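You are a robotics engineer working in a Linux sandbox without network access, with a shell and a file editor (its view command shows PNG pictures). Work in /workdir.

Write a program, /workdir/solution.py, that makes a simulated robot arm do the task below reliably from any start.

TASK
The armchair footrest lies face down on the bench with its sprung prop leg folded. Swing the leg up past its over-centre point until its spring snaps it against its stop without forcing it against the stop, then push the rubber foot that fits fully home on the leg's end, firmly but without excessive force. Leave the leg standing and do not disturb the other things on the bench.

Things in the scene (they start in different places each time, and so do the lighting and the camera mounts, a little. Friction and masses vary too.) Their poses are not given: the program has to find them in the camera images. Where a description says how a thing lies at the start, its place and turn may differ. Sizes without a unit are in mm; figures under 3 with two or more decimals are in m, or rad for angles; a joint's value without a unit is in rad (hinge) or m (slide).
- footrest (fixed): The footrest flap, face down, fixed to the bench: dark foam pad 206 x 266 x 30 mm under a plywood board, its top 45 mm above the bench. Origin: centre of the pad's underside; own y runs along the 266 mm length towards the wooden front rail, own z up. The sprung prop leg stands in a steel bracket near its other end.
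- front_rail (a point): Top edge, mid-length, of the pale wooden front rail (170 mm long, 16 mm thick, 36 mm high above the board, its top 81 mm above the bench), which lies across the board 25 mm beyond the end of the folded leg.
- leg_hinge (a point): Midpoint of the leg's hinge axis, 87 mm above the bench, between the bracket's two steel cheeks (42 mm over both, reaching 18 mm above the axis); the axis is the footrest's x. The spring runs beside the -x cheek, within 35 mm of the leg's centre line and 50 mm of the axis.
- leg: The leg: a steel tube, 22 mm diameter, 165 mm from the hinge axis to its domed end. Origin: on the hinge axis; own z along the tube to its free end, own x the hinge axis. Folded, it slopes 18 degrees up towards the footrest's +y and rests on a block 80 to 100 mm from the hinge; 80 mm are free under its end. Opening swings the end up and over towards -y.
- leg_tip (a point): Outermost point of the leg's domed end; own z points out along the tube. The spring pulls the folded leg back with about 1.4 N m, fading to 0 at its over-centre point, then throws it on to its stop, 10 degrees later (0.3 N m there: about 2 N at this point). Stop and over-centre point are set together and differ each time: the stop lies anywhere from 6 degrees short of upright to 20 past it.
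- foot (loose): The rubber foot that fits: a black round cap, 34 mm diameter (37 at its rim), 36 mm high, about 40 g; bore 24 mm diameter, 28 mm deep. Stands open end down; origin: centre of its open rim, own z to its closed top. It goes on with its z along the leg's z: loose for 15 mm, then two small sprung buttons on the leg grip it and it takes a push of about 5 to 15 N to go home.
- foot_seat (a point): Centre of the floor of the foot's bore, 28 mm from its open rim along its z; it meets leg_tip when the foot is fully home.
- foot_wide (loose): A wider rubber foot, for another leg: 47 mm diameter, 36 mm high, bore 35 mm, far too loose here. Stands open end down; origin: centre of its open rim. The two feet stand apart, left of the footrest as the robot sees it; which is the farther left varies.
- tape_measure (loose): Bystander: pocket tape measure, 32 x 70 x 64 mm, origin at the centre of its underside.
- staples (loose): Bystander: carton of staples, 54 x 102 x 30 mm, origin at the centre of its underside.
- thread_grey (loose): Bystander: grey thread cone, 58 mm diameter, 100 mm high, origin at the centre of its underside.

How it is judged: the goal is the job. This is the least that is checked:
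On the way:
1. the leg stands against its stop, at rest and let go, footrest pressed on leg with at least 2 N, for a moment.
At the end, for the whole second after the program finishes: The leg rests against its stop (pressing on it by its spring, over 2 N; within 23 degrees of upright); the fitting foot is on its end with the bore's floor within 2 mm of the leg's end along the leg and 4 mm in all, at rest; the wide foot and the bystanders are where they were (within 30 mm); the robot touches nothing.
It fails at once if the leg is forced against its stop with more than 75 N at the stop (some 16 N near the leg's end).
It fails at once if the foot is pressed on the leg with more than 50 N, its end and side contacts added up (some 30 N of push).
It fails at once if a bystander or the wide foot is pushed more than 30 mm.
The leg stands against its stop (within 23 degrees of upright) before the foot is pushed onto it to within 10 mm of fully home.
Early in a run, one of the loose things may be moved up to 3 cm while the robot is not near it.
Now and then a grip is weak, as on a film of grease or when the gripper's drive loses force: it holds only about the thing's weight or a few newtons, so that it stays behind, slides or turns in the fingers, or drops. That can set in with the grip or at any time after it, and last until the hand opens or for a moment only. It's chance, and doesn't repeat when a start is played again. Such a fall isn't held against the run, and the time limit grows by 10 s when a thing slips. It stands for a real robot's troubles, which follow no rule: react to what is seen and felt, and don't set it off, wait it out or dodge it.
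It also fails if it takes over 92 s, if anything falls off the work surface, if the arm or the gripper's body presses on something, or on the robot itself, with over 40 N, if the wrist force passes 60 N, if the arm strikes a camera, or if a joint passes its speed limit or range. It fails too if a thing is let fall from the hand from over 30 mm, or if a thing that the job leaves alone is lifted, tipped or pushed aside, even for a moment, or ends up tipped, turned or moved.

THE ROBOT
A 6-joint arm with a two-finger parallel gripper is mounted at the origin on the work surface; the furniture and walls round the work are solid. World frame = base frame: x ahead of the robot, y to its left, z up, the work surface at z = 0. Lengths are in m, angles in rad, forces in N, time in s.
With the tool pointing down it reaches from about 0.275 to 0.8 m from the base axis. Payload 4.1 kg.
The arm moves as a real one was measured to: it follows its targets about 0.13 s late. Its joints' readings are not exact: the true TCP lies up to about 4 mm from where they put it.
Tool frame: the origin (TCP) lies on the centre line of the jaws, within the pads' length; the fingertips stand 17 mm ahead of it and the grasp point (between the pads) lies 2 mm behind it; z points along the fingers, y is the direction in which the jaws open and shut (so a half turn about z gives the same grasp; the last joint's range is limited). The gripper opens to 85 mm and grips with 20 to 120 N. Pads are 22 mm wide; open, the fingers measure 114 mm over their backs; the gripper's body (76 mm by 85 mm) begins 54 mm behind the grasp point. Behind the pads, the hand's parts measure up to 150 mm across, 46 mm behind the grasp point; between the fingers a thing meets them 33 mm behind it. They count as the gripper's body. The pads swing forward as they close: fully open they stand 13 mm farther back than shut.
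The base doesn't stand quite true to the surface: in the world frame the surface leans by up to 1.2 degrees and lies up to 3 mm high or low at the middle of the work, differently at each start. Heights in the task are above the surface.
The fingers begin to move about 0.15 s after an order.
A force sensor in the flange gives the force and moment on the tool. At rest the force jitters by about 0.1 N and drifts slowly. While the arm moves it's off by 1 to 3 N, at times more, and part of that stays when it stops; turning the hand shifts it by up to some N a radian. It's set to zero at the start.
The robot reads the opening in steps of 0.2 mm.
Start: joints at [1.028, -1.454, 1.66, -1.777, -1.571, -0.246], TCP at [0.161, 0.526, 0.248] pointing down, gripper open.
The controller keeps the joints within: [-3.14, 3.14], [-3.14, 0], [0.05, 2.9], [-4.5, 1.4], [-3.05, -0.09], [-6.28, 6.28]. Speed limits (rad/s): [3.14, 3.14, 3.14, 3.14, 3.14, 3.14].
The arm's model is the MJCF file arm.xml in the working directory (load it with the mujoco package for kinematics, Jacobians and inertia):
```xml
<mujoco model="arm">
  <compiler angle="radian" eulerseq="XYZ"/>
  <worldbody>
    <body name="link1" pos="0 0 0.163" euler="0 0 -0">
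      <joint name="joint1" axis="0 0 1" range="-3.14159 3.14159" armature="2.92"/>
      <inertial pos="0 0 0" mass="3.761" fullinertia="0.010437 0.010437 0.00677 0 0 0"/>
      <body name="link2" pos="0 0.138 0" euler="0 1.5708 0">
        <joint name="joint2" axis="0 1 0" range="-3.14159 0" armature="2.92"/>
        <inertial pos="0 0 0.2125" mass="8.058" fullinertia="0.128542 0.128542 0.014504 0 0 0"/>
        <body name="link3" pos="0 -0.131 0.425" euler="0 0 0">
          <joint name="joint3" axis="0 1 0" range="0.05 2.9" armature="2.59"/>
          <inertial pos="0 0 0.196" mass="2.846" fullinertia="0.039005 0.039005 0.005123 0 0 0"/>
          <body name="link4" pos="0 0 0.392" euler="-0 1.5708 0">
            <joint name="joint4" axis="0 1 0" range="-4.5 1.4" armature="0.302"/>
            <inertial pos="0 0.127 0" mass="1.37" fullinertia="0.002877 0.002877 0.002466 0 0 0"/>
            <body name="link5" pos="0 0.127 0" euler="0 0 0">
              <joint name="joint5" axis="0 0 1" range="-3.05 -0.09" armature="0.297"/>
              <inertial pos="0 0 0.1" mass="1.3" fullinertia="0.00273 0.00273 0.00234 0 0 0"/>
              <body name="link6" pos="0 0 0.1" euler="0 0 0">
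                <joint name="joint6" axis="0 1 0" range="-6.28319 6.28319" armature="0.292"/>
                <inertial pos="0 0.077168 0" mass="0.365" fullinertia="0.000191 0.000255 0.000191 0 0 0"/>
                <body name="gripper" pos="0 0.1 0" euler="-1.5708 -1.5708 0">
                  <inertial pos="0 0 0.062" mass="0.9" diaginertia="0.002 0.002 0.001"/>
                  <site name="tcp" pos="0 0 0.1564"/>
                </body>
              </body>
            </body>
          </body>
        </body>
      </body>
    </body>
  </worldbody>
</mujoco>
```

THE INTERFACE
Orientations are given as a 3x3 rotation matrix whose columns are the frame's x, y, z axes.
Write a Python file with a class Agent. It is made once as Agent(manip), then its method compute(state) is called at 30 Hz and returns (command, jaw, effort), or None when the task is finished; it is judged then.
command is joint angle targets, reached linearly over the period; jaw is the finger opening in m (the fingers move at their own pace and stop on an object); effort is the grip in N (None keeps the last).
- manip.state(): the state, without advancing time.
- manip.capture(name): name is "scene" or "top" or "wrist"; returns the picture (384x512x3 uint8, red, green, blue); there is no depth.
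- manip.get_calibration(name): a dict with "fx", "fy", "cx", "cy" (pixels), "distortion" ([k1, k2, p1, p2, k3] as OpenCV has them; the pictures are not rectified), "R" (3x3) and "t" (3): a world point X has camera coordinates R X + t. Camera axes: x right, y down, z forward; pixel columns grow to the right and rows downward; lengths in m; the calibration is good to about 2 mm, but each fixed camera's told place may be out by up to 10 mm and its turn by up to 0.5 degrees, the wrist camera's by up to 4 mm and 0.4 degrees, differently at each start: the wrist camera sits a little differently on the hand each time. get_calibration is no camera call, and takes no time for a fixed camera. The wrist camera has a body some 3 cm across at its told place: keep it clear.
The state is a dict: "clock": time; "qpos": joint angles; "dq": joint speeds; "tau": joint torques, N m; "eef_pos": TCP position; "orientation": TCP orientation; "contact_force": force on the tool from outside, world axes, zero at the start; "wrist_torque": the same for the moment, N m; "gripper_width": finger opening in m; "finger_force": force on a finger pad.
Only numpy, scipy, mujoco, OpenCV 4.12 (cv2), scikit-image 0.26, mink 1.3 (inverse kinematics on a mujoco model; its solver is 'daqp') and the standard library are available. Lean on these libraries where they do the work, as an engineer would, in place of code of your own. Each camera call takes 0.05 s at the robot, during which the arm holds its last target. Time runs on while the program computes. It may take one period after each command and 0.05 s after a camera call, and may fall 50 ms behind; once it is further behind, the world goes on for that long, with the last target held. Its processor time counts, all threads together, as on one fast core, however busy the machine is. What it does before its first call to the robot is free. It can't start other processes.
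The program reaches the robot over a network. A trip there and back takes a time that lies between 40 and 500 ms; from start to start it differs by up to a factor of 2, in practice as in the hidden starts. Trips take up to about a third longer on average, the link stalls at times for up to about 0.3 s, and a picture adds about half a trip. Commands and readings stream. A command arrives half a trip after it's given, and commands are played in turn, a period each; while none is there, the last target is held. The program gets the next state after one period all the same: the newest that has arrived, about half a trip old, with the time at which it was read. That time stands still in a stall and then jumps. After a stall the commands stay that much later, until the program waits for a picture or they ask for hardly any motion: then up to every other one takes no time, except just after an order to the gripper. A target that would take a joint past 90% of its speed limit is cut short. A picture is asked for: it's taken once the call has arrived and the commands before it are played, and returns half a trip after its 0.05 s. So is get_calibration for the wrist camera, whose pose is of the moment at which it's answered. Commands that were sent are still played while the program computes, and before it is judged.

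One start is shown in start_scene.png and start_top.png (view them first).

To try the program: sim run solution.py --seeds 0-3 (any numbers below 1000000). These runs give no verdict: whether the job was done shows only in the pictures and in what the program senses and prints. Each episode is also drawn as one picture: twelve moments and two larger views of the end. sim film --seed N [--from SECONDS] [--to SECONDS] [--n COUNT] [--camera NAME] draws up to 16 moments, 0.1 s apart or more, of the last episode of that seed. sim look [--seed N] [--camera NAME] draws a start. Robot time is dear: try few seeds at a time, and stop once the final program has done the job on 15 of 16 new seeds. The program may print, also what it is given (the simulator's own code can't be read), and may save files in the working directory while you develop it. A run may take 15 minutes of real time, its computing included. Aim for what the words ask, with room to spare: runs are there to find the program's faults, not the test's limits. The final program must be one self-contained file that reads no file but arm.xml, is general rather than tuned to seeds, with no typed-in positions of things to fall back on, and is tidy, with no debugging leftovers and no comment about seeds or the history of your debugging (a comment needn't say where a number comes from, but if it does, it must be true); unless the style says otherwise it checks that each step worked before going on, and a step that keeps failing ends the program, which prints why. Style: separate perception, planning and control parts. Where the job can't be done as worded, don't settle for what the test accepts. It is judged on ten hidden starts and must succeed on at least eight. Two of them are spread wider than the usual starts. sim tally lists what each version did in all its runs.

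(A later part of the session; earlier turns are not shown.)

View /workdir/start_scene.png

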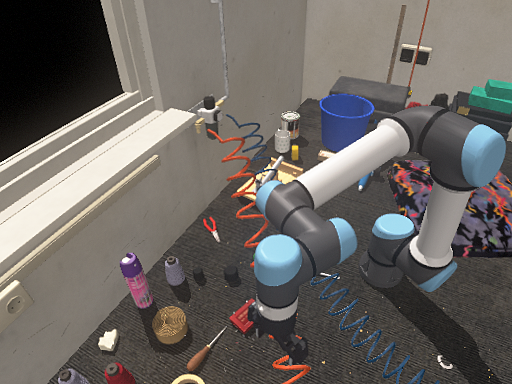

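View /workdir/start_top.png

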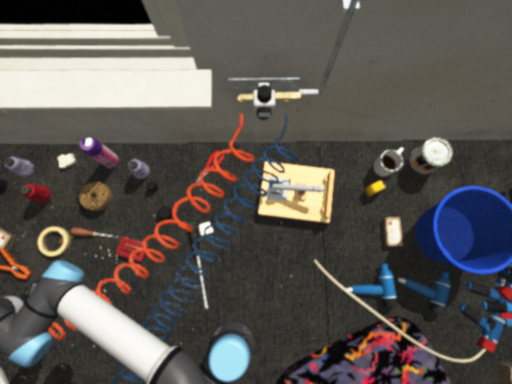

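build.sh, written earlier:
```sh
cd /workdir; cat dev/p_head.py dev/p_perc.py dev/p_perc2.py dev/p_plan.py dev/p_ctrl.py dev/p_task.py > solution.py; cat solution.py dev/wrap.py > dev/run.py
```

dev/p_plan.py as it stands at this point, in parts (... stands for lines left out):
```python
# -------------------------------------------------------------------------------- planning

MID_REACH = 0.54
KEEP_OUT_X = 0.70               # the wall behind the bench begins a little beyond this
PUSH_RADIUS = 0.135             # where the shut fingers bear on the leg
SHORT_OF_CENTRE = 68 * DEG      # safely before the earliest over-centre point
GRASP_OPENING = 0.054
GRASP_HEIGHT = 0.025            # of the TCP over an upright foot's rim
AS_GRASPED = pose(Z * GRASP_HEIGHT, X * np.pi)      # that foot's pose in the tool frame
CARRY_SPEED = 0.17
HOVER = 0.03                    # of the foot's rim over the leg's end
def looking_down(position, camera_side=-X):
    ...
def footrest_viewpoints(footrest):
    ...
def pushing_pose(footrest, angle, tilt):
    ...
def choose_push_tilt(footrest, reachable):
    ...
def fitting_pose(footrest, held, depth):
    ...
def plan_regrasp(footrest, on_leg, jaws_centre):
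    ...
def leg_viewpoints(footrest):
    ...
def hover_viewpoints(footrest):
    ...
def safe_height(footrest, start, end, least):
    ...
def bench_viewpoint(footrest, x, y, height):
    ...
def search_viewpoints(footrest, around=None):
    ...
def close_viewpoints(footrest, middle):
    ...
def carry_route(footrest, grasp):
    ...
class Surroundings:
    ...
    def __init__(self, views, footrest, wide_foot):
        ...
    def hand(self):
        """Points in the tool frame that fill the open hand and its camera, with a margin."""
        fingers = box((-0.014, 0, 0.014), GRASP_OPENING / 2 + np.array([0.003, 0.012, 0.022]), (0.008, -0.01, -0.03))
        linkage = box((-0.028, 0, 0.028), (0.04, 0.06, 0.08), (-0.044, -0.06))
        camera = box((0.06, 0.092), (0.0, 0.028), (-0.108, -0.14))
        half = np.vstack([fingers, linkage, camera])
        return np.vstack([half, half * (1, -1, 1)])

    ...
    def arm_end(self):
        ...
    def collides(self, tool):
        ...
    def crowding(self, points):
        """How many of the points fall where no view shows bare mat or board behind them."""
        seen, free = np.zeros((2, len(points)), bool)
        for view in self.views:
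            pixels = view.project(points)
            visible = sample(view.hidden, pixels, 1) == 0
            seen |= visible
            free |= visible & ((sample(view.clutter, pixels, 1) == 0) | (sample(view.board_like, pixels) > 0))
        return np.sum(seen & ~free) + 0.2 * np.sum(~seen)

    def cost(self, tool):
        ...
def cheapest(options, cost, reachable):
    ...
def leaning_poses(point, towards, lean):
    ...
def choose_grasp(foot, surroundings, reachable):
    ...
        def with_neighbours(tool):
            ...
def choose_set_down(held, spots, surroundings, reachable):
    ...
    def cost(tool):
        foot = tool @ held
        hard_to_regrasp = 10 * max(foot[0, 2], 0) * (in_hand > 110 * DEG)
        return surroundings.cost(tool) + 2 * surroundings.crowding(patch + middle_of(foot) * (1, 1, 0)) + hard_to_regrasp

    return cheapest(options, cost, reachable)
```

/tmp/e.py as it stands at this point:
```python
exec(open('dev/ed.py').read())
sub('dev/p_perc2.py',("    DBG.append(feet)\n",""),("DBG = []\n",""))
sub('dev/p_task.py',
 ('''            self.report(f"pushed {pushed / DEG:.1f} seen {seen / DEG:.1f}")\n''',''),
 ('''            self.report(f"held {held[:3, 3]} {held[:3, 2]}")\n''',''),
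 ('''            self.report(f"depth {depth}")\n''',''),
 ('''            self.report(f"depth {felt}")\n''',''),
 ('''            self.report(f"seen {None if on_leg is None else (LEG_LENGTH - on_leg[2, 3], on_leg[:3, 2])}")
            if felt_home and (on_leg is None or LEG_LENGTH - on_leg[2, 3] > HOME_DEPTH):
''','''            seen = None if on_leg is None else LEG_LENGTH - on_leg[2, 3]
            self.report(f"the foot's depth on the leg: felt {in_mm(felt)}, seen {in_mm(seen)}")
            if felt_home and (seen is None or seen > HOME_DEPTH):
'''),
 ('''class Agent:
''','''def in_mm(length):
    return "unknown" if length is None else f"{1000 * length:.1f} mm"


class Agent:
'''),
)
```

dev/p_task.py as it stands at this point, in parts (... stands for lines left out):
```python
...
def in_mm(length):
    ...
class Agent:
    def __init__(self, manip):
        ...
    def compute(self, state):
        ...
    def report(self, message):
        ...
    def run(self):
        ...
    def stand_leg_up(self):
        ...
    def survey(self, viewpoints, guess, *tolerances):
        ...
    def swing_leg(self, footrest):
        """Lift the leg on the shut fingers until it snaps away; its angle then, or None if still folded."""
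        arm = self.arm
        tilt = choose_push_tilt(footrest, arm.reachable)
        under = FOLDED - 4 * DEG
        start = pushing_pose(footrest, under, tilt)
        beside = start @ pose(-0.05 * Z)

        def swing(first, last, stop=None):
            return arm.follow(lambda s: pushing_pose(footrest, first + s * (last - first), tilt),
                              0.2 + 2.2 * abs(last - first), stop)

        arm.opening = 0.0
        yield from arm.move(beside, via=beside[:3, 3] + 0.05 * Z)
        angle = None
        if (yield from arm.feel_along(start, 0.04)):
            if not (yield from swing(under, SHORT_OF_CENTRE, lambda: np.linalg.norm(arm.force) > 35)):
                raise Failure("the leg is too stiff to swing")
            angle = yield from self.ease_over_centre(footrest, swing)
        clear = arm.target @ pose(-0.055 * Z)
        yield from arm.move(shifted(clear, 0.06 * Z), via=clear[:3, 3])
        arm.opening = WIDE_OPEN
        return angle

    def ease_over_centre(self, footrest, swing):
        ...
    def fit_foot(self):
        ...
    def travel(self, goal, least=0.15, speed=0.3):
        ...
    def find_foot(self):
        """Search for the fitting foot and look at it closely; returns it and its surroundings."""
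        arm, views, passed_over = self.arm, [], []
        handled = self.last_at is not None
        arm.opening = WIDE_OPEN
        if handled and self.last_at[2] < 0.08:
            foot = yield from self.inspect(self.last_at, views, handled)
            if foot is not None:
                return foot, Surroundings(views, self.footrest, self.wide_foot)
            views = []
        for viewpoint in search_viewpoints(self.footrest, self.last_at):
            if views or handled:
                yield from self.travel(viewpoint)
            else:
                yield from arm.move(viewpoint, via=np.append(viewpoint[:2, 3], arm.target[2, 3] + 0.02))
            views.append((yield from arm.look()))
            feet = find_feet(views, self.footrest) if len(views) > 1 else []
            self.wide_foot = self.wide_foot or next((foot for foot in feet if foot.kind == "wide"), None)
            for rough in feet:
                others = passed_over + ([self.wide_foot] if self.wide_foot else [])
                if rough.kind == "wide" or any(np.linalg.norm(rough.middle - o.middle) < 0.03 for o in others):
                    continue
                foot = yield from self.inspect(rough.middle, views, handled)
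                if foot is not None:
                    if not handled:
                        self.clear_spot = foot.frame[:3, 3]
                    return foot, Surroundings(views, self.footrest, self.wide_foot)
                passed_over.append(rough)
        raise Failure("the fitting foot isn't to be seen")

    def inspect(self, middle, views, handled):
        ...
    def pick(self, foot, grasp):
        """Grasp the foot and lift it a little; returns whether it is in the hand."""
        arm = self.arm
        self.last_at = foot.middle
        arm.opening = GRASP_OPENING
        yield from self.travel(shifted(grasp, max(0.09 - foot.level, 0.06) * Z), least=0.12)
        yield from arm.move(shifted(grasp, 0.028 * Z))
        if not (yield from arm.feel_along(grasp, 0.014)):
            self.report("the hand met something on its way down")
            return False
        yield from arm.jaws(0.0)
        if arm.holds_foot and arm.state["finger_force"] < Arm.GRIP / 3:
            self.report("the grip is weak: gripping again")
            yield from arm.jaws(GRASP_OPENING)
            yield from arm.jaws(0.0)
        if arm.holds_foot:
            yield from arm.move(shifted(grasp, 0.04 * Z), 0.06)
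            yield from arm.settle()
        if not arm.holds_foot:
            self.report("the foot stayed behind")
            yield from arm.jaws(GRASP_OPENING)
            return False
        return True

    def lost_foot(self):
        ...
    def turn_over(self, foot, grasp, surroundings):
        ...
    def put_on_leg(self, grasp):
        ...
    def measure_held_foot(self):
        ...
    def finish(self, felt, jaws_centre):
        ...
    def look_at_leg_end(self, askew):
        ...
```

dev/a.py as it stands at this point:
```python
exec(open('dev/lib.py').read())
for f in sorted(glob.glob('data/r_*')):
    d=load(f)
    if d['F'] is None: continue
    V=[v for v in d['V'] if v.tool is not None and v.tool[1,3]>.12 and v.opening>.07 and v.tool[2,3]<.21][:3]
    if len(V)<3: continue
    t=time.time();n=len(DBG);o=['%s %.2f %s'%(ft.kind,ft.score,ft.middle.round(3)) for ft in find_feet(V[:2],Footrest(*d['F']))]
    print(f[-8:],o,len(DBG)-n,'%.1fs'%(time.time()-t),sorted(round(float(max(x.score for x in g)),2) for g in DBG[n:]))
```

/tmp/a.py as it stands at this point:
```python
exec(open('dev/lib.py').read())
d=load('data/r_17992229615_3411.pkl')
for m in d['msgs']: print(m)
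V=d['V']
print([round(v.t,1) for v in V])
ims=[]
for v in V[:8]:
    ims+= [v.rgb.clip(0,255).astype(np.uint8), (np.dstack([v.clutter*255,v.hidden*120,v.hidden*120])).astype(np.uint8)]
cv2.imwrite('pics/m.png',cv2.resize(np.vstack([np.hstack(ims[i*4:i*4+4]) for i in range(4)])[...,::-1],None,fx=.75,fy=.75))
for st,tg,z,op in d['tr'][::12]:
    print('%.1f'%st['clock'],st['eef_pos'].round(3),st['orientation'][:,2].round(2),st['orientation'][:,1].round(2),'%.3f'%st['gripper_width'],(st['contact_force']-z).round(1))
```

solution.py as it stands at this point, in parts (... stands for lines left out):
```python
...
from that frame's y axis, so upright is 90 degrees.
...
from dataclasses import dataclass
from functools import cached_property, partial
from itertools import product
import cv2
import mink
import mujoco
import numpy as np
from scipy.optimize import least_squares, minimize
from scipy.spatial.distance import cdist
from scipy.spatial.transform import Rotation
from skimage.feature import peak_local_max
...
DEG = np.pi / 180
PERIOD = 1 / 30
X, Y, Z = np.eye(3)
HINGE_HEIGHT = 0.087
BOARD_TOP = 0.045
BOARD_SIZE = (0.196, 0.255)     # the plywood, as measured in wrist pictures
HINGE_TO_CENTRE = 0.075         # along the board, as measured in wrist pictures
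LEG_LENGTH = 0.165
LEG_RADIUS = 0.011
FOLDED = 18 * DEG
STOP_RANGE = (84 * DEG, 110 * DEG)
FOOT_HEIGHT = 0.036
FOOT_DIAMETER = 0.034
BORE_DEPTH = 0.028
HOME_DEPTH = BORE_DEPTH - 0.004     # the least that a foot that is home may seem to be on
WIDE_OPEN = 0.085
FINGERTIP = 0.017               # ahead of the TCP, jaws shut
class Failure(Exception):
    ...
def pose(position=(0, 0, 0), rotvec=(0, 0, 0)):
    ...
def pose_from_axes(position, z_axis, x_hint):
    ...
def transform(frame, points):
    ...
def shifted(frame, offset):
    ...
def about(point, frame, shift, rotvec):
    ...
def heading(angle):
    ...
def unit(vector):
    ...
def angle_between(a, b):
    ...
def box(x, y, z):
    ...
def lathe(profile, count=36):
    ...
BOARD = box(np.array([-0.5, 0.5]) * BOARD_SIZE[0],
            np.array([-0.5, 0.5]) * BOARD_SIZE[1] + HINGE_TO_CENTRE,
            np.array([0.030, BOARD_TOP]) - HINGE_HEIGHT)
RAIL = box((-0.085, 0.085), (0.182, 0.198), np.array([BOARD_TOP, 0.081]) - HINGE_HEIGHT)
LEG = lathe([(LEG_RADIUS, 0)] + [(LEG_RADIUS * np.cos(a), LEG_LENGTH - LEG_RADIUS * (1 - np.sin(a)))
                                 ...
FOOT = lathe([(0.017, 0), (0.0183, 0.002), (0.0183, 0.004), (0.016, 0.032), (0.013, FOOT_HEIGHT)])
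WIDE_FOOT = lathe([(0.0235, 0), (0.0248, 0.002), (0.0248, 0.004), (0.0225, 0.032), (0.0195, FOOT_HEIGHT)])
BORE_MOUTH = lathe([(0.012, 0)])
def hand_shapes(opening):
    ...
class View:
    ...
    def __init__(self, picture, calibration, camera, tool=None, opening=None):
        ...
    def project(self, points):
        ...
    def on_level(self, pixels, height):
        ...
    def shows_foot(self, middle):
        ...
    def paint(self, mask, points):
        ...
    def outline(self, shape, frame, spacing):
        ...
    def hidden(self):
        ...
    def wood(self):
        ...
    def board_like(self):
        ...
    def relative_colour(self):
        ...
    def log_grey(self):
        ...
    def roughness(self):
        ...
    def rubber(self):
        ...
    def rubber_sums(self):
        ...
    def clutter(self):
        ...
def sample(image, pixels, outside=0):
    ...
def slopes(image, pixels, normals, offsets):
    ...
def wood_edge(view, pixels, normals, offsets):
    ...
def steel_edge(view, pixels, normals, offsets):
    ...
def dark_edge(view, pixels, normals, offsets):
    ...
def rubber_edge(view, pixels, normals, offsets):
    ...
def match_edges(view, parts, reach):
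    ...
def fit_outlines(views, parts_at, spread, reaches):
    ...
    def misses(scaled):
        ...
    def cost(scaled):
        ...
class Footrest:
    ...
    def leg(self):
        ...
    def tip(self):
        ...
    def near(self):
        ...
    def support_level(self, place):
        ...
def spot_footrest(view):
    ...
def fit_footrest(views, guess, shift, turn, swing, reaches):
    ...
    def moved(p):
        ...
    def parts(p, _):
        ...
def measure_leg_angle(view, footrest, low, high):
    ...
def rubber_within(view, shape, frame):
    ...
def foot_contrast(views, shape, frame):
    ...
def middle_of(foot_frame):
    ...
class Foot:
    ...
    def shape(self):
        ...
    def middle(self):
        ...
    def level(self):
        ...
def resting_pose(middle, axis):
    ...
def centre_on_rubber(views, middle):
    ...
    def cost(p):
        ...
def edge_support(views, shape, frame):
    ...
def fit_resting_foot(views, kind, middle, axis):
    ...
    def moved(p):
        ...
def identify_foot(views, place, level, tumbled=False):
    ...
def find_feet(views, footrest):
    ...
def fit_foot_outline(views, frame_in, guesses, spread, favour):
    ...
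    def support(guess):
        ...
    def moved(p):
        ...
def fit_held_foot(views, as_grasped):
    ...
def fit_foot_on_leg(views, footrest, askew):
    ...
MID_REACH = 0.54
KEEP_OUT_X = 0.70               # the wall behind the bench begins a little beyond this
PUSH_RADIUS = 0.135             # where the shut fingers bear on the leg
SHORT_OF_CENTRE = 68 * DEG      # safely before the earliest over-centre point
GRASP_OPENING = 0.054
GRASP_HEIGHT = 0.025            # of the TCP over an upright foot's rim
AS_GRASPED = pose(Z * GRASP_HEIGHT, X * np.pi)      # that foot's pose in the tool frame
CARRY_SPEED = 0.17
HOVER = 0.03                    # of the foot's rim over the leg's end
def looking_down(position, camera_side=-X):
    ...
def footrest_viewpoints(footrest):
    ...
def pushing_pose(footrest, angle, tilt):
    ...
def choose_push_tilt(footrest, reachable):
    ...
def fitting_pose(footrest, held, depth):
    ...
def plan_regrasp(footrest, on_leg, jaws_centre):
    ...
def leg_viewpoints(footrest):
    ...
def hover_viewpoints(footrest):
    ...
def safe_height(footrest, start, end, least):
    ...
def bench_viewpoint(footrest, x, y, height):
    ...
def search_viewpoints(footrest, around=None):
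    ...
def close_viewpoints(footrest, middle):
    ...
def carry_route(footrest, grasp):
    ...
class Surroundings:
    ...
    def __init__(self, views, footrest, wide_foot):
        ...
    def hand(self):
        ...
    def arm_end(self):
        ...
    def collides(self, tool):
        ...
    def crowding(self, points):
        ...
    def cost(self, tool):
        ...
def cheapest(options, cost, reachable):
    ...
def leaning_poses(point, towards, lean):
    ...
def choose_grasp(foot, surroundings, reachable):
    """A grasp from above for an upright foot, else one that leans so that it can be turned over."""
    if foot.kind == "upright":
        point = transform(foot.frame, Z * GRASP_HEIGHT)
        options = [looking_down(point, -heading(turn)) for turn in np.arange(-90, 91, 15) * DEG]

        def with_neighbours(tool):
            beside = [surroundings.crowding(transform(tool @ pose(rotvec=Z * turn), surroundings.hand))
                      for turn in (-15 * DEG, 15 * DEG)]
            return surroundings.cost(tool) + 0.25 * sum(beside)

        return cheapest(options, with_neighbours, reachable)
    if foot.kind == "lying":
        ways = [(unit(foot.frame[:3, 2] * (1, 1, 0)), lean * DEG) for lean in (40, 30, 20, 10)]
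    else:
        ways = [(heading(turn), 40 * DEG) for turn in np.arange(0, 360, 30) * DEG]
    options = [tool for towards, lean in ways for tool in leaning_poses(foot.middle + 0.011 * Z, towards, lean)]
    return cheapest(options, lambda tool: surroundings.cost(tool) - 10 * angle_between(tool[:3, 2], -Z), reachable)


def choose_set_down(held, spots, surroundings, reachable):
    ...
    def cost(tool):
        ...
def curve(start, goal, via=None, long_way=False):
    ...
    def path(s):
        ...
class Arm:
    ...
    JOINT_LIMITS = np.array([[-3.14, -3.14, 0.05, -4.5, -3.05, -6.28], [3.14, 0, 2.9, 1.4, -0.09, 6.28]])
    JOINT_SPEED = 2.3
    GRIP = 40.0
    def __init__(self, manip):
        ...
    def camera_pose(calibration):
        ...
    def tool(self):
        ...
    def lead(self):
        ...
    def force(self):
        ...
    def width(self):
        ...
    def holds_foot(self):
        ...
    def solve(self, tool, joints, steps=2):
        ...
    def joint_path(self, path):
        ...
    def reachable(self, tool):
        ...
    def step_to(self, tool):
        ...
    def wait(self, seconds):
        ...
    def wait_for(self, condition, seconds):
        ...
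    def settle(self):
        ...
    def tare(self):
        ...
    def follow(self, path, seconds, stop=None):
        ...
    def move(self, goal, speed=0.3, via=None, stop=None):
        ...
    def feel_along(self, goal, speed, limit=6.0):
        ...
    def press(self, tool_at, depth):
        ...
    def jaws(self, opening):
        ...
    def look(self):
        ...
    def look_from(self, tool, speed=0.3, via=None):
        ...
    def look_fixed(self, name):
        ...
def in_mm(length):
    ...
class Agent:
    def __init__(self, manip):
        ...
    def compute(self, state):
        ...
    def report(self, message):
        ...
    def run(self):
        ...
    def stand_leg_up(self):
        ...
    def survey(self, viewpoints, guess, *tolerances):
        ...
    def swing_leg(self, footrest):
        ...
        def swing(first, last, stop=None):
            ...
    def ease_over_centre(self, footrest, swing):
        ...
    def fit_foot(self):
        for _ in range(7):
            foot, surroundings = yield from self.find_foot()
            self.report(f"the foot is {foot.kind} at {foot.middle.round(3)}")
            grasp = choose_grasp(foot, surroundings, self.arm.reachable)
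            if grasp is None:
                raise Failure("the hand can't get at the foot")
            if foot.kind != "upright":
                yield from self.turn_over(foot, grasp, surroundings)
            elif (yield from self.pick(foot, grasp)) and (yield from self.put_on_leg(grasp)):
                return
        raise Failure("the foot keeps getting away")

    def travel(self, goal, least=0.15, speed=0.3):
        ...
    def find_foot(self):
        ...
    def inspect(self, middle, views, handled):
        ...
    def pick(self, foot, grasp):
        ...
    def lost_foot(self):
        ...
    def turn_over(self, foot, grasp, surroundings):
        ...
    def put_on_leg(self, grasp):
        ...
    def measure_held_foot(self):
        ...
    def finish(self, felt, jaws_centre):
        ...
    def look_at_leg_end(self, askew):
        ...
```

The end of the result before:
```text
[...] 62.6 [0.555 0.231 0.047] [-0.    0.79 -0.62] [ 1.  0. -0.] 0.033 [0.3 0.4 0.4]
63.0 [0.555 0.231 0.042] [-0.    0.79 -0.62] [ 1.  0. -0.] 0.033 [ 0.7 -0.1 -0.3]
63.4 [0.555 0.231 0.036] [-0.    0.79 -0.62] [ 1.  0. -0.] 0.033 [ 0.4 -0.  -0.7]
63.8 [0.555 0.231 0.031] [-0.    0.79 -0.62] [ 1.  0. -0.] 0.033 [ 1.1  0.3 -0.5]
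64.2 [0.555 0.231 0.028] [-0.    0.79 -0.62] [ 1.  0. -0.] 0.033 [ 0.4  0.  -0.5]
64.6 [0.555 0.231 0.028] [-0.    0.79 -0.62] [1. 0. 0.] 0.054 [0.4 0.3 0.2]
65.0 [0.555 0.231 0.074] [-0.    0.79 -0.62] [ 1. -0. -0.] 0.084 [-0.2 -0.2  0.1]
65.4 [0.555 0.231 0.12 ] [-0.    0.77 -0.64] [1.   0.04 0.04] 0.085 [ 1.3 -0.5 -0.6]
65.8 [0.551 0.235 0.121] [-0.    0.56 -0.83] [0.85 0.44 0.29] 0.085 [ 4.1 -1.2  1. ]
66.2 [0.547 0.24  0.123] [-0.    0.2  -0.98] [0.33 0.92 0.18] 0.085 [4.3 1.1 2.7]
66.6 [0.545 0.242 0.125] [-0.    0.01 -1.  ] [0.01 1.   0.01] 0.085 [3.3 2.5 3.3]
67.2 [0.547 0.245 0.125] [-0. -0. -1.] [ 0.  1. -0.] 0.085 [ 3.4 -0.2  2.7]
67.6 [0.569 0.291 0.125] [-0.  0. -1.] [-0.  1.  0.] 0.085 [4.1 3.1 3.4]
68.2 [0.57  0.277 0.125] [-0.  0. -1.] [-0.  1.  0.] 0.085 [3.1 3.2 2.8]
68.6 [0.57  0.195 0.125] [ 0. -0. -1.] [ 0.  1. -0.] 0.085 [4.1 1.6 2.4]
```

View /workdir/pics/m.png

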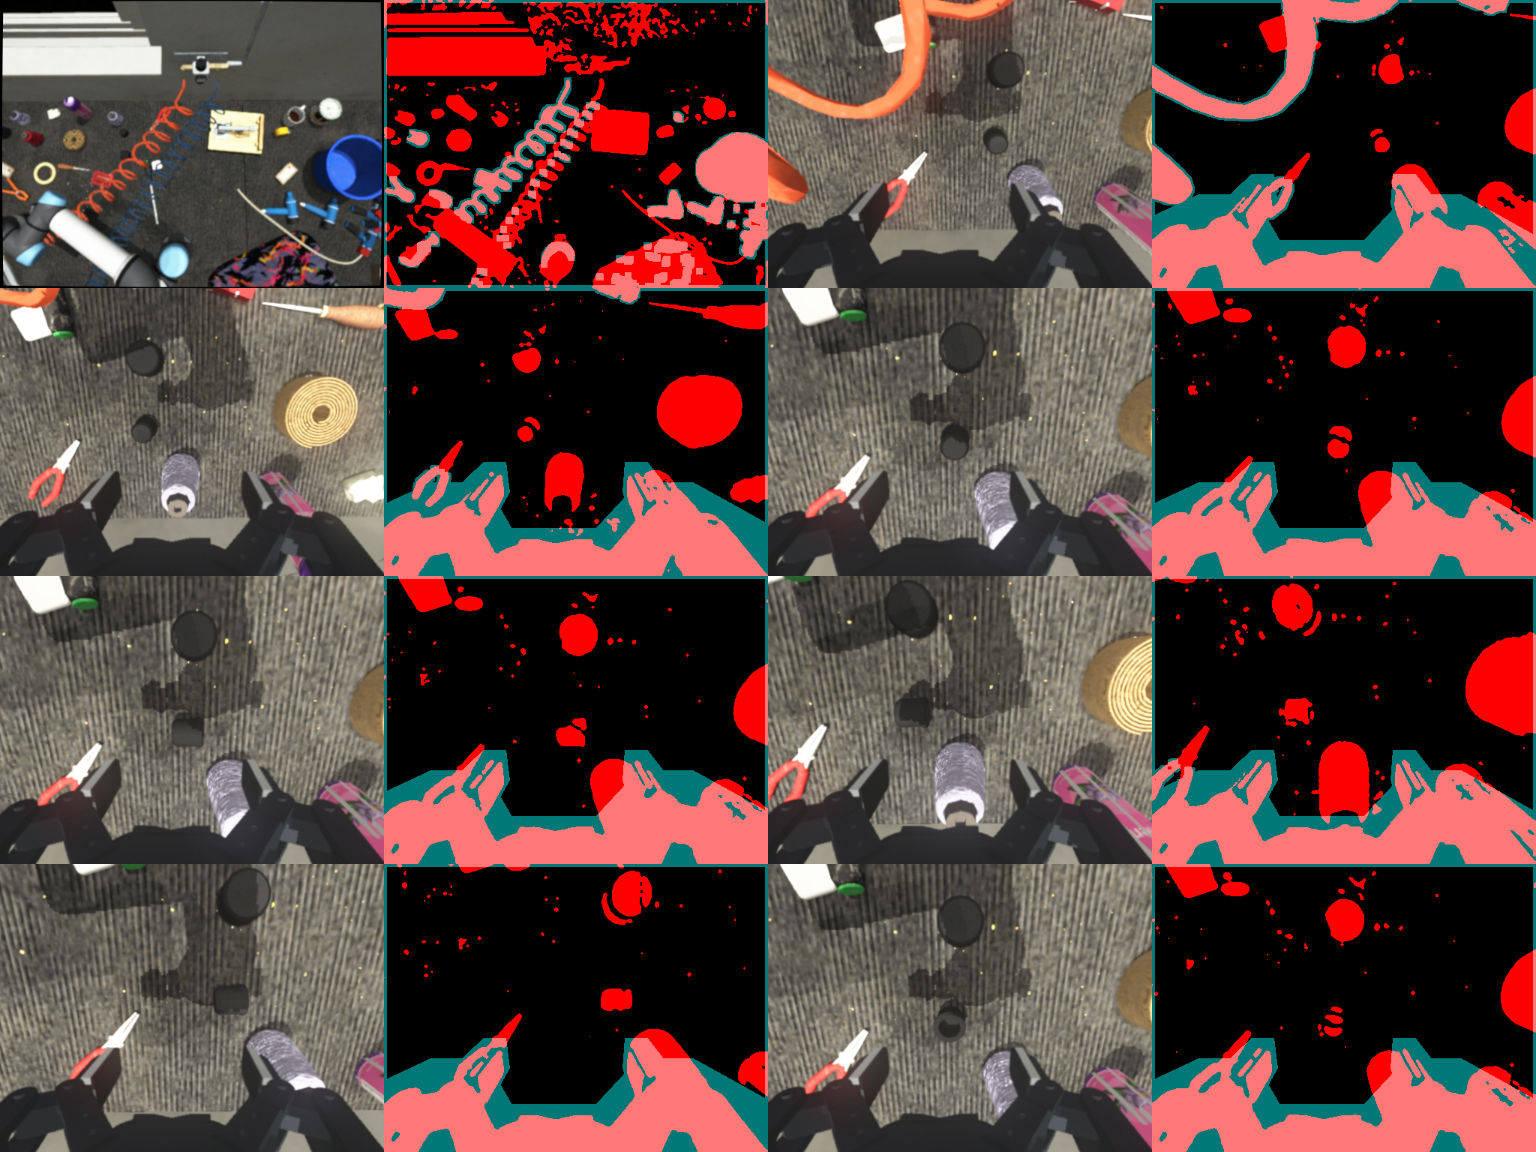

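```bash
cd /workdir; cat > /tmp/e.py <<'EOF'
exec(open('dev/ed.py').read())
sub('dev/p_plan.py',
('''        camera = box((0.06, 0.092), (0.0, 0.028), (-0.108, -0.14))
        half = np.vstack([fingers, linkage, camera])
''','''        body = box((-0.044, 0.044), (0.01, 0.03, 0.048), (-0.054, -0.07, -0.09, -0.11))
        camera = box((0.06, 0.092), (0.0, 0.028), (-0.108, -0.14))
        half = np.vstack([fingers, linkage, body, camera])
'''),
('''        return np.sum(seen & ~free) + 0.2 * np.sum(~seen)
''','''        return 5 * np.sum(seen & ~free) + 0.2 * np.sum(~seen & (points[:, 2] < TALLEST_THING))
'''),
('''        """How many of the points fall where no view shows bare mat or board behind them."""''',
 '''        """A cost for the points behind which no view shows bare mat or board; less if none sees them."""'''),
('''PUSH_RADIUS = ''','''TALLEST_THING = 0.11            # the thread cone, with a margin
PUSH_RADIUS = '''),
('''        hard_to_regrasp = 10 * max(foot[0, 2], 0) * (in_hand > 110 * DEG)
        return surroundings.cost(tool) + 2 * surroundings.crowding(patch + middle_of(foot) * (1, 1, 0)) + hard_to_regrasp
''','''        hard_to_regrasp = 10 * max(foot[0, 2], 0) * (in_hand > 110 * DEG)
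        under = patch + middle_of(foot) * (1, 1, 0)
        return surroundings.cost(tool) + surroundings.crowding(under) + hard_to_regrasp
'''))
sub('dev/p_task.py',
('''        arm.opening = WIDE_OPEN
        if handled and''','''        if arm.target[2, 3] < 0.11:
            yield from arm.move(shifted(arm.target, (0.125 - arm.target[2, 3]) * Z))
        arm.opening = WIDE_OPEN
        if handled and'''),
("max(0.09 - foot.level, 0.06)","max(0.1 - foot.level, 0.06)"))
EOF
python3 /tmp/e.py; sh dev/build.sh; cat > /tmp/a.py <<'EOF'
exec(open('dev/lib.py').read())
d=load('data/r_17992229615_3411.pkl');V=d['V']
F=Footrest(*d['F'])
for t0,t1,ax in ((19,21.4,(0,1,0)),(51,53.3,(0,1,0))):
    vs=[v for v in V if t0<v.t<t1]
    f=identify_foot(vs,np.array([.56,.242,.018]),0,True); print(f.kind,f.middle,f.frame[:3,2])
    S=Surroundings(vs,F,None)
    for l in (40,30,20,10,0,-20):
        print(l,[round(S.crowding(transform(t,S.hand)),1) for t in leaning_poses(f.middle+.011*Z,unit(np.array([-.04,1,0.])),l*DEG)])
vs=[v for v in V if 3<v.t<6.2]; S=Surroundings(vs,F,None)
print([(k,round(S.crowding(transform(looking_down((.555,.242,.025),-heading(k*DEG)),S.hand)),1)) for k in range(-90,91,15)])
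EOF
python3 /tmp/a.py
```

```text
lying [0.5573 0.2433 0.0178] [ 0.0395 -0.9968 -0.0698]
40 [np.float64(65.0), np.float64(60.0)]
30 [np.float64(55.2), np.float64(50.2)]
20 [np.float64(55.2), np.float64(45.2)]
10 [np.float64(45.2), np.float64(45.2)]
0 [np.float64(50.0), np.float64(40.0)]
-20 [np.float64(10.4), np.float64(0.6)]
lying [0.5645 0.2405 0.0179] [-0.0657  0.9954 -0.0698]
40 [np.float64(40.4), np.float64(45.2)]
30 [np.float64(50.6), np.float64(50.4)]
20 [np.float64(45.6), np.float64(45.4)]
10 [np.float64(30.4), np.float64(25.4)]
0 [np.float64(5.6), np.float64(0.6)]
-20 [np.float64(0.4), np.float64(0.6)]
[(-90, np.float64(35.0)), (-75, np.float64(40.0)), (-60, np.float64(30.0)), (-45, np.float64(25.0)), (-30, np.float64(30.0)), (-15, np.float64(20.0)), (0, np.float64(30.0)), (15, np.float64(20.0)), (30, np.float64(15.0)), (45, np.float64(0.0)), (60, np.float64(5.0)), (75, np.float64(5.0)), (90, np.float64(30.0))]
```

```bash
cd /workdir; cat > /tmp/e.py <<'EOF'
exec(open('dev/ed.py').read())
sub('dev/p_plan.py',
('''    options = [tool for towards, lean in ways for tool in leaning_poses(foot.middle + 0.011 * Z, towards, lean)]
''','''    options = [tool for towards, lean in ways for tool in leaning_poses(foot.middle + 0.011 * Z, towards, lean)
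               if surroundings.cost(tool) < TOO_CROWDED]
'''),
('''PUSH_RADIUS = ''','''TOO_CROWDED = 25                # the cost of a pose at which some five points of the hand are blocked
PUSH_RADIUS = '''))
sub('dev/p_task.py',("the hand can't get at the foot","the hand can't get at the foot without touching something"))
EOF
python3 /tmp/e.py; sh dev/build.sh; awk 'length>120{print FILENAME": "FNR": "length}' solution.py; sim run solution.py --seeds 100-103
```

```text
seed 100: ran (45.37 s, 0.63 s of it while the program computed)
  peaks (forces smoothed over 0.04 s; joint_speed as a share of its limit): {'wrist_N': 32.62, 'joint_speed': 0.72}
  printed:
     19.0 s  the leg stands at 110.3 degrees
     23.0 s  the foot is upright at [0.488 0.294 0.018]
     43.8 s  the foot's depth on the leg: felt 29.8 mm, seen 29.1 mm
     43.8 s  done: the leg stands and the foot is home
seed 101: ran (44.6 s, 0.7 s of it while the program computed)
  peaks (forces smoothed over 0.04 s; joint_speed as a share of its limit): {'wrist_N': 16.39, 'joint_speed': 0.71}
  printed:
     16.3 s  the leg stands at 91.6 degrees
     20.6 s  the foot is upright at [0.494 0.34  0.012]
     43.0 s  the foot's depth on the leg: felt 30.3 mm, seen 31.2 mm
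     43.0 s  done: the leg stands and the foot is home
seed 102: ran (76.09 s, 1.35 s of it while the program computed)
  peaks (forces smoothed over 0.04 s; joint_speed as a share of its limit): {'wrist_N': 16.47, 'joint_speed': 0.7}
  printed:
     17.9 s  the leg stands at 102.3 degrees
     24.0 s  the foot is upright at [0.375 0.235 0.015]
     30.0 s  the foot stayed behind
     37.2 s  the foot is upright at [0.372 0.239 0.016]
     43.1 s  the foot stayed behind
     49.2 s  the foot is upright at [0.373 0.238 0.017]
     74.5 s  the foot's depth on the leg: felt 31.3 mm, seen 29.9 mm
     74.5 s  done: the leg stands and the foot is home
seed 103: ran (45.78 s, 0.92 s of it while the program computed)
  peaks (forces smoothed over 0.04 s; joint_speed as a share of its limit): {'wrist_N': 17.88, 'joint_speed': 0.72}
  printed:
     17.5 s  the leg stands at 106.8 degrees
     23.2 s  the foot is upright at [0.48  0.306 0.015]
     44.2 s  the foot's depth on the leg: felt 29.7 mm, seen 27.3 mm
     44.2 s  done: the leg stands and the foot is home
seed 100 drawn, picture: /workdir/pics/film_41_100.png
seed 101 drawn, picture: /workdir/pics/film_41_101.png
seed 102 drawn, picture: /workdir/pics/film_41_102.png
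seed 103 drawn, picture: /workdir/pics/film_41_103.png
4 run
```

```bash
cd /workdir; sim run dev/run.py --seeds 100,102; cat dev/force.py; sim tally | tail -4
```

View /workdir/pics/film_41_102.png

```text
seed 100: ran (45.09 s, 0.43 s of it while the program computed)
  peaks (forces smoothed over 0.04 s; joint_speed as a share of its limit): {'wrist_N': 32.63, 'joint_speed': 0.72}
  printed:
     19.0 s  the leg stands at 110.2 degrees
     22.9 s  the foot is upright at [0.488 0.294 0.018]
    data/r_17992237684_3781.pkl
     43.5 s  the foot's depth on the leg: felt 29.7 mm, seen 28.9 mm
     43.5 s  done: the leg stands and the foot is home
seed 102: ran (50.87 s, 0.54 s of it while the program computed)
  peaks (forces smoothed over 0.04 s; joint_speed as a share of its limit): {'wrist_N': 16.47, 'joint_speed': 0.7}
  printed:
     17.9 s  the leg stands at 102.3 degrees
     23.9 s  the foot is upright at [0.376 0.235 0.015]
    data/r_17992237620_3783.pkl
     49.2 s  the foot's depth on the leg: felt 31.1 mm, seen 29.6 mm
     49.2 s  done: the leg stands and the foot is home
seed 100 drawn, picture: /workdir/pics/film_43_100.png
seed 102 drawn, picture: /workdir/pics/film_43_102.png
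2 run
exec(open('dev/lib.py').read())
d=pickle.load(open(sys.argv[1],'rb'));t0,t1=map(float,sys.argv[2:4]);k=int(sys.argv[4]) if len(sys.argv)>4 else 3
H=d['F'][0] if len(sys.argv)<6 else Footrest(*d['F']).leg;Hi=np.linalg.inv(H)
np.set_printoptions(precision=1)
for st,T,z,o in d['tr'][::k]:
    if t0<=st['clock']<=t1: print('%.2f'%st['clock'],transform(Hi,T[:3,3])*1e3,transform(Hi,st['eef_pos'])*1e3,(st['contact_force']-z)@H[:3,:3],'%.1f %.0f'%(st['gripper_width']*1e3,st['finger_force']))
version 16, dev/run_inj.py: 1 runs, on seeds 14; peak wrist force 19 N, highest fall 0 mm, largest shift of a thing to be left alone 0 mm
version 17, dev/run_inj.py: 1 runs, on seeds 16; peak wrist force 4 N, highest fall 7 mm, largest shift of a thing to be left alone 28 mm
version 18, solution.py as it stands: 4 runs, on seeds 100-103; peak wrist force 33 N, highest fall 1 mm, largest shift of a thing to be left alone 0 mm
version 19, dev/run.py: 2 runs, on seeds 100,102; peak wrist force 33 N, highest fall 0 mm, largest shift of a thing to be left alone 0 mm
```

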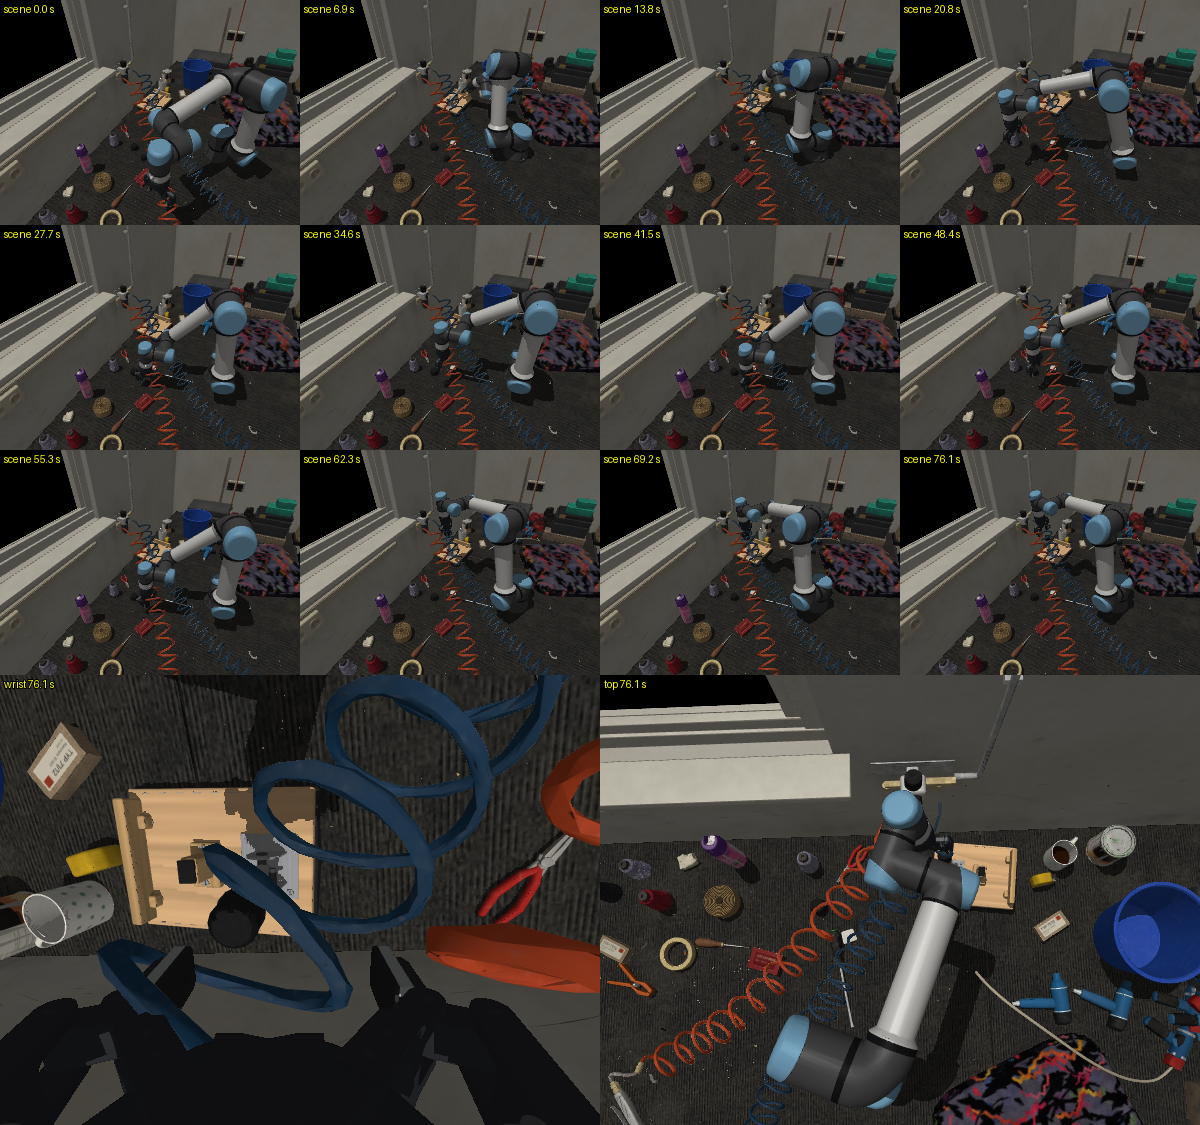

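```bash
cd /workdir; python3 - <<'EOF'
import pickle,numpy as np
d=pickle.load(open('data/r_17992237684_3781.pkl','rb'))
t=np.array([s[0]['clock'] for s in d['tr']]);f=np.array([np.linalg.norm(s[0]['contact_force']) for s in d['tr']])
print(t[f.argmax()],f.max(), t[f>18]); print(d['F'])
EOF
python3 dev/force.py data/r_17992237684_3781.pkl 4 17 3
```

```text
8.775 33.10797293461755 [8.075  8.1083 8.1417 8.175  8.2083 8.2417 8.275  8.3083 8.3417 8.375
 8.4083 8.4417 8.475  8.5083 8.5417 8.575  8.6083 8.6417 8.675  8.7083
 8.7417 8.775  8.8083 8.8417 8.875  8.9083 8.9417 8.975  9.0083 9.0417
 9.075  9.1    9.1417 9.175  9.2083 9.2417 9.275 ]
(array([[-9.61100744e-01, -2.76097159e-01,  7.46447448e-03,
         5.05743617e-01],
       [ 2.76109915e-01, -9.61125799e-01,  7.15679635e-04,
        -6.33436726e-02],
       [ 6.97670189e-03,  2.74885565e-03,  9.99971884e-01,
         8.81822580e-02],
       [ 0.00000000e+00,  0.00000000e+00,  0.00000000e+00,
         1.00000000e+00]]), np.float64(1.9235724759088113))
4.02 [ 12.9 150.3 108.2] [ 12.8 150.  108.5] [-0.8 -6.4  0.6] 85.0 0
4.38 [ 14.7 149.5 107.1] [ 12.8 150.4 108.3] [-0.8 -6.7  0.5] 85.0 0
4.47 [ 18.3 147.9 104.4] [ 12.9 150.4 108.3] [-1.7 -6.5  1. ] 85.0 0
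4.58 [ 22.9 145.7  99.7] [ 13.9 149.9 107.5] [-2.2 -5.6  0.3] 77.2 0
4.67 [ 27.7 143.5  93. ] [ 16.5 148.7 105.5] [-2.4 -6.   1. ] 63.5 0
4.78 [ 31.9 141.5  84.2] [ 20.3 146.9 101.8] [-0.9 -6.3  2. ] 48.5 0
4.88 [ 35.  140.   73.9] [ 24.8 144.8  96. ] [-2.5 -6.6  2.7] 33.0 0
4.97 [ 36.9 139.1  63.3] [ 29.1 142.9  88.1] [-0.4 -5.8  2.2] 17.1 0
5.08 [ 37.7 138.6  53.7] [ 32.5 141.2  78.4] [ 0.3 -5.9  0.6] 1.6 0
5.17 [ 38.  138.5  46.6] [ 34.9 140.1  68. ] [-1.  -6.8  1.9] 0.0 0
5.28 [ 38.  138.4  43. ] [ 36.5 139.4  57.9] [-0.2 -4.3  2.4] 0.0 0
5.38 [ 38.  138.4  42.8] [ 37.4 138.9  49.8] [ 1.  -5.9  2.2] 0.0 0
5.47 [ 38.  138.4  42.8] [ 37.9 138.6  44.7] [ 0.3 -5.1  1.3] 0.0 0
5.58 [ 38.  138.4  42.8] [ 38.1 138.5  43. ] [ 0.5 -5.7  2.5] 0.0 0
5.67 [ 38.  138.4  42.8] [ 38.  138.5  42.8] [-0.2 -5.3  2.7] 0.0 0
5.78 [ 38.  138.4  42.8] [ 38.  138.4  42.8] [ 0.1 -5.3  2.8] 0.0 0
5.88 [ 37.2 138.4  41.8] [ 38.  138.4  42.8] [-0.1  0.1 -0. ] 0.0 0
5.97 [ 34.8 138.5  38.6] [ 38.  138.4  42.8] [-0.1 -0.   0. ] 0.0 0
6.08 [ 32.4 138.5  35.5] [ 37.5 138.4  42.3] [ 0.1 -0.1  0.5] 0.0 0
6.17 [ 29.9 138.5  32.4] [ 35.8 138.5  40.1] [ 0.1 -0.4  0.2] 0.0 0
6.28 [ 27.5 138.5  29.3] [ 33.5 138.5  37.1] [ 0.  -0.5  0.3] 0.0 0
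6.38 [ 25.1 138.5  26.1] [ 31.2 138.5  34. ] [-0.7  0.9  0.3] 0.0 0
6.47 [ 22.7 138.6  23. ] [ 28.8 138.5  30.9] [-0.  -1.   0.2] 0.0 0
6.58 [ 20.3 138.6  19.9] [ 26.3 138.5  27.7] [-0.4 -0.   0.5] 0.0 0
6.67 [ 17.9 138.6  16.7] [ 23.9 138.6  24.6] [-1.4 -0.8  0.5] 0.0 0
6.78 [ 15.5 138.6  13.6] [ 21.5 138.6  21.5] [-0.   0.8 -0.4] 0.0 0
6.88 [ 13.1 138.6  10.5] [ 19.1 138.6  18.4] [-0.  -0.7  0.2] 0.0 0
6.97 [ 10.7 138.7   7.4] [ 16.7 138.6  15.2] [-1.  -0.5  0.4] 0.0 0
7.08 [  8.3 138.7   4.2] [ 14.3 138.6  12.1] [-0.6  0.6 -0.7] 0.0 0
7.17 [  7.5 138.7   3.2] [ 11.9 138.7   9. ] [-0.6 -0.1 -0.5] 0.0 0
7.27 [  7.5 138.7   3.2] [  9.7 138.7   6.1] [-0.9 -0.4 -0.1] 0.0 0
7.38 [  7.5 138.7   3.2] [  8.  138.7   3.8] [-0.2 -0.  -0.4] 0.0 0
7.47 [  7.5 138.7   3.3] [  7.6 138.7   3.3] [-0.2  0.  -0.7] 0.0 0
7.58 [  7.5 138.7   4.3] [  7.5 138.7   3.2] [-0.3 -0.  -0.3] 0.0 0
7.67 [  7.4 138.7   6.5] [  7.5 138.7   3.2] [-0.1 -0.1 -0.2] 0.0 0
7.78 [  7.4 138.7   9.8] [  7.5 138.7   3.8] [-0.1  0.1 -0.8] 0.0 0
7.88 [  7.4 138.5  14.3] [  7.5 138.7   5.5] [-0.2  1.1 -0.5] 0.0 0
7.97 [  7.4 138.   19.8] [  8.  138.7   7.5] [ 7.7  1.5 -7.5] -0.0 0
8.07 [  7.3 137.2  26.3] [  8.6 138.5  10.5] [ 18.5   2.3 -10.6] -0.0 0
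8.18 [  7.3 135.8  33.5] [  9.  138.   14.8] [ 23.2  -0.  -11.2] -0.0 0
8.28 [  7.2 133.9  41.5] [  9.1 137.3  20.6] [ 26.2   2.  -11.3] -0.0 0
8.38 [  7.2 131.3  49.8] [  9.1 136.1  27.2] [ 27.   -2.1 -12.7] 0.0 4
8.47 [  7.1 128.   58.4] [  9.1 134.   34.5] [ 25.5  -5.4 -14.4] 0.0 5
8.57 [  7.1 123.9  67.1] [  9.1 131.6  42.4] [ 25.8  -7.7 -15.8] 0.0 6
8.68 [  7.  119.2  75.5] [  9.1 128.6  50.8] [ 25.5  -7.2 -16.6] 0.0 5
8.78 [  7.  114.   83.5] [  9.1 124.8  59.2] [ 24.8  -8.  -20.2] 0.0 7
8.88 [  6.9 108.3  90.9] [  9.  120.5  67.5] [ 25.7  -6.3 -19.3] 0.0 8
8.97 [  6.9 102.5  97.6] [  8.8 115.9  76. ] [ 25.8  -3.3 -15.4] 0.0 4
9.07 [  6.9  96.7 103.5] [  8.6 111.   84.1] [ 29.    1.9 -10.6] -0.0 3
9.18 [  6.9  91.2 108.5] [  8.4 105.5  91.5] [ 26.3   1.1 -12.2] -0.0 3
9.28 [  6.8  86.2 112.6] [ 8.2 99.7 98. ] [ 18.8   2.3 -11.9] -0.0 4
9.38 [  6.8  81.9 115.8] [  7.9  94.1 103.8] [ 10.1   1.  -13. ] -0.0 5
9.47 [  6.8  78.4 118.2] [  7.7  88.8 108.6] [  6.1   0.7 -11.9] -0.0 5
9.57 [  6.8  76.  119.8] [  7.6  84.2 112.4] [  4.4   1.9 -10.6] -0.0 4
9.68 [  6.8  74.6 120.6] [  7.5  80.4 115.4] [  4.7   2.9 -10.3] -0.0 4
9.78 [  6.8  74.4 120.8] [  7.4  77.5 117.6] [ 4.1  1.7 -9.7] -0.0 4
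9.88 [  6.8  74.4 120.8] [  7.4  75.6 118.9] [ 4.   3.  -8.9] -0.0 3
9.97 [  6.8  74.2 120.9] [  7.4  74.8 119.5] [ 4.5  2.9 -8.3] -0.0 3
10.26 [  6.8  71.5 122.6] [  7.4  74.5 119.6] [ 3.8  3.4 -8.9] -0.0 3
10.36 [  6.8  67.  125.1] [  7.4  74.3 119.7] [ 4.1  3.1 -8.8] -0.0 3
10.46 [  6.8  63.3 127. ] [  7.4  72.7 120.7] [ 3.5  3.3 -8.5] -0.0 3
10.56 [  6.8  62.5 127.4] [  7.3  69.2 122.8] [ 2.6  3.4 -7.4] -0.0 3
10.66 [  6.8  62.5 127.4] [  7.3  65.5 125. ] [ 2.6  2.9 -7.3] -0.0 3
10.76 [  6.8  62.5 127.4] [  7.2  63.4 126.2] [ 2.5  3.2 -6.6] -0.0 3
11.04 [  6.8  60.7 128.3] [  7.2  62.7 126.5] [ 2.5  3.  -6.7] -0.0 3
11.14 [  6.8  56.3 130.3] [  7.2  62.7 126.6] [ 2.7  2.9 -7. ] -0.0 3
11.24 [  6.8  51.8 132.1] [  7.2  61.6 127. ] [ 2.2  3.2 -6.8] -0.0 3
11.34 [  6.8  50.  132.9] [  7.2  58.5 128.5] [ 1.5  2.4 -6.6] -0.0 2
11.44 [  6.8  50.  132.9] [  7.1  54.3 130.4] [ 1.1  2.8 -5.5] -0.0 2
11.54 [  6.8  50.  132.9] [  7.1  51.4 131.7] [ 1.4  1.4 -4.8] -0.0 2
11.64 [  6.8  49.8 132.9] [  7.1  50.5 132.1] [ 1.2  2.8 -5.4] -0.0 2
11.93 [  6.8  46.8 134. ] [  7.1  50.2 132.2] [ 0.7  2.5 -5.7] -0.0 2
12.03 [  6.8  41.9 135.6] [  7.1  50.1 132.3] [ 0.9  3.1 -6. ] -0.0 2
12.13 [  6.8  37.9 136.8] [  7.1  48.3 132.9] [ 1.1  3.7 -4.8] -0.0 2
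12.23 [  6.8  37.1 137. ] [  7.   44.4 134.3] [ 1.4  3.  -4.1] -0.0 2
12.33 [  6.8  37.1 137. ] [  7.   40.3 135.7] [ 0.8  3.3 -3.9] -0.0 2
12.43 [  6.8  37.1 137. ] [  7.   38.  136.4] [ 0.3  1.7 -2.8] -0.0 1
12.72 [  6.8  35.1 137.5] [  7.   37.3 136.6] [ 0.2  2.4 -3.5] -0.0 1
12.82 [  6.8  30.5 138.6] [  7.   37.2 136.6] [ 0.3  2.7 -3.7] -0.0 1
12.92 [  6.8  25.8 139.6] [  7.  36. 137.] [ 0.9  2.5 -3.4] -0.0 1
13.02 [  6.8  23.8 139.9] [  6.9  32.7 137.8] [ 0.1  2.5 -2.6] -0.0 1
13.12 [  6.8  23.8 139.9] [  6.9  28.3 138.8] [ 0.4  2.1 -1.9] -0.0 1
13.22 [  6.8  23.8 139.9] [  6.9  25.3 139.5] [ 0.1  1.9 -2.2] -0.0 1
13.32 [  6.8  23.6 140. ] [  6.9  24.3 139.7] [ 0.1  2.  -2.3] -0.0 1
13.61 [  6.8  20.5 140.5] [  6.9  24.  139.7] [ 0.3  2.  -2.2] -0.0 1
13.71 [  6.8  16.2 141.1] [  6.9  23.8 139.7] [ 0.4  2.3 -2.1] -0.0 1
13.81 [  6.8  13.  141.5] [  6.9  22.  140. ] [-1.5  2.2 -2.4] -0.0 1
13.91 [  6.8  12.4 141.6] [  6.9  18.3 140.6] [-0.2  1.  -1.8] -0.0 1
14.01 [  6.8  12.4 141.6] [  6.9  14.9 141.2] [-0.2  1.1 -1.2] -0.0 1
14.09 [  6.8  12.4 141.6] [  6.9  13.2 141.4] [-0.6  0.5 -1.3] -0.0 0
14.21 [  6.8  12.2 141.7] [  6.9  12.6 141.5] [-0.2  0.9 -1.2] -0.0 0
14.49 [  6.8   9.8 141.9] [  6.9  12.5 141.5] [ 0.2  1.5 -1.2] -0.0 0
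14.59 [  6.8   5.9 142.3] [  6.9  12.3 141.5] [ 0.1  1.8 -1.3] -0.0 0
14.69 [  6.8   2.7 142.5] [  6.9  10.9 141.7] [ 0.4  0.9 -0.8] -0.0 0
14.79 [  6.8   2.  142.6] [  6.9   7.8 142. ] [ 0.4  0.4 -0.6] -0.0 0
14.89 [  6.8   2.  142.6] [  6.8   4.5 142.4] [-0.2  0.  -0.3] -0.0 0
14.99 [  6.8   2.  142.6] [  6.8   2.7 142.5] [ 0.   0.1 -0.7] -0.0 0
15.28 [  6.8   0.5 142.6] [  6.8   2.1 142.5] [-0.1  0.2 -1.1] -0.0 0
15.38 [  6.9  -3.1 142.7] [  6.8   2.  142.6] [ 0.1  0.3 -1.1] -0.0 0
15.48 [  6.9  -6.8 142.7] [  6.8   1.1 142.6] [-0.3  0.1 -0.4] 0.0 0
15.58 [  6.9  -8.3 142.7] [  6.8  -1.5 142.7] [-0.3  0.2  0.3] 0.0 0
15.68 [  6.9  -8.3 142.7] [  6.8  -4.9 142.7] [-0.1 -0.5 -0.4] 0.0 0
15.78 [  6.9  -8.3 142.7] [  6.9  -7.3 142.7] [-1.1  0.2 -0.4] 0.0 0
16.07 [  9.1  -8.3 145.7] [  6.9  -8.3 142.7] [-0.7 -0.3 -0.5] 0.0 0
16.17 [ 18.9  -8.4 160.7] [  6.9  -8.3 142.7] [-0.7 -0.6 -0.6] 0.0 0
16.27 [ 30.5  -8.5 185.6] [  8.3  -8.3 144.3] [-0.9 -0.8 -1.5] 0.0 0
16.37 [ 38.1  -8.5 214.3] [ 14.8  -8.3 154. ] [-1.4 -0.8 -0.9] 0.0 0
16.47 [ 40.6  -8.5 237.4] [ 24.6  -8.4 173.9] [-1.3 -1.1 -1.6] 0.0 0
16.57 [ 40.9  -8.4 246.3] [ 33.1  -8.4 200.3] [-0.2 -0.7 -0.3] 0.0 0
16.67 [ 39.5  -9.5 245.3] [ 38.   -8.4 225.4] [-0.2  0.3  2.1] 0.0 0
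16.77 [ 35.7 -12.6 242.5] [ 39.9  -8.5 240.7] [0.  0.2 1.5] 0.0 0
16.87 [ 29.8 -17.3 238.1] [ 39.9  -9.  244.4] [ 0.5 -0.1 -1. ] 2.5 0
16.97 [ 22.7 -23.  232.9] [ 37.4 -11.  243.3] [0.6 0.6 0.2] 17.1 0
```

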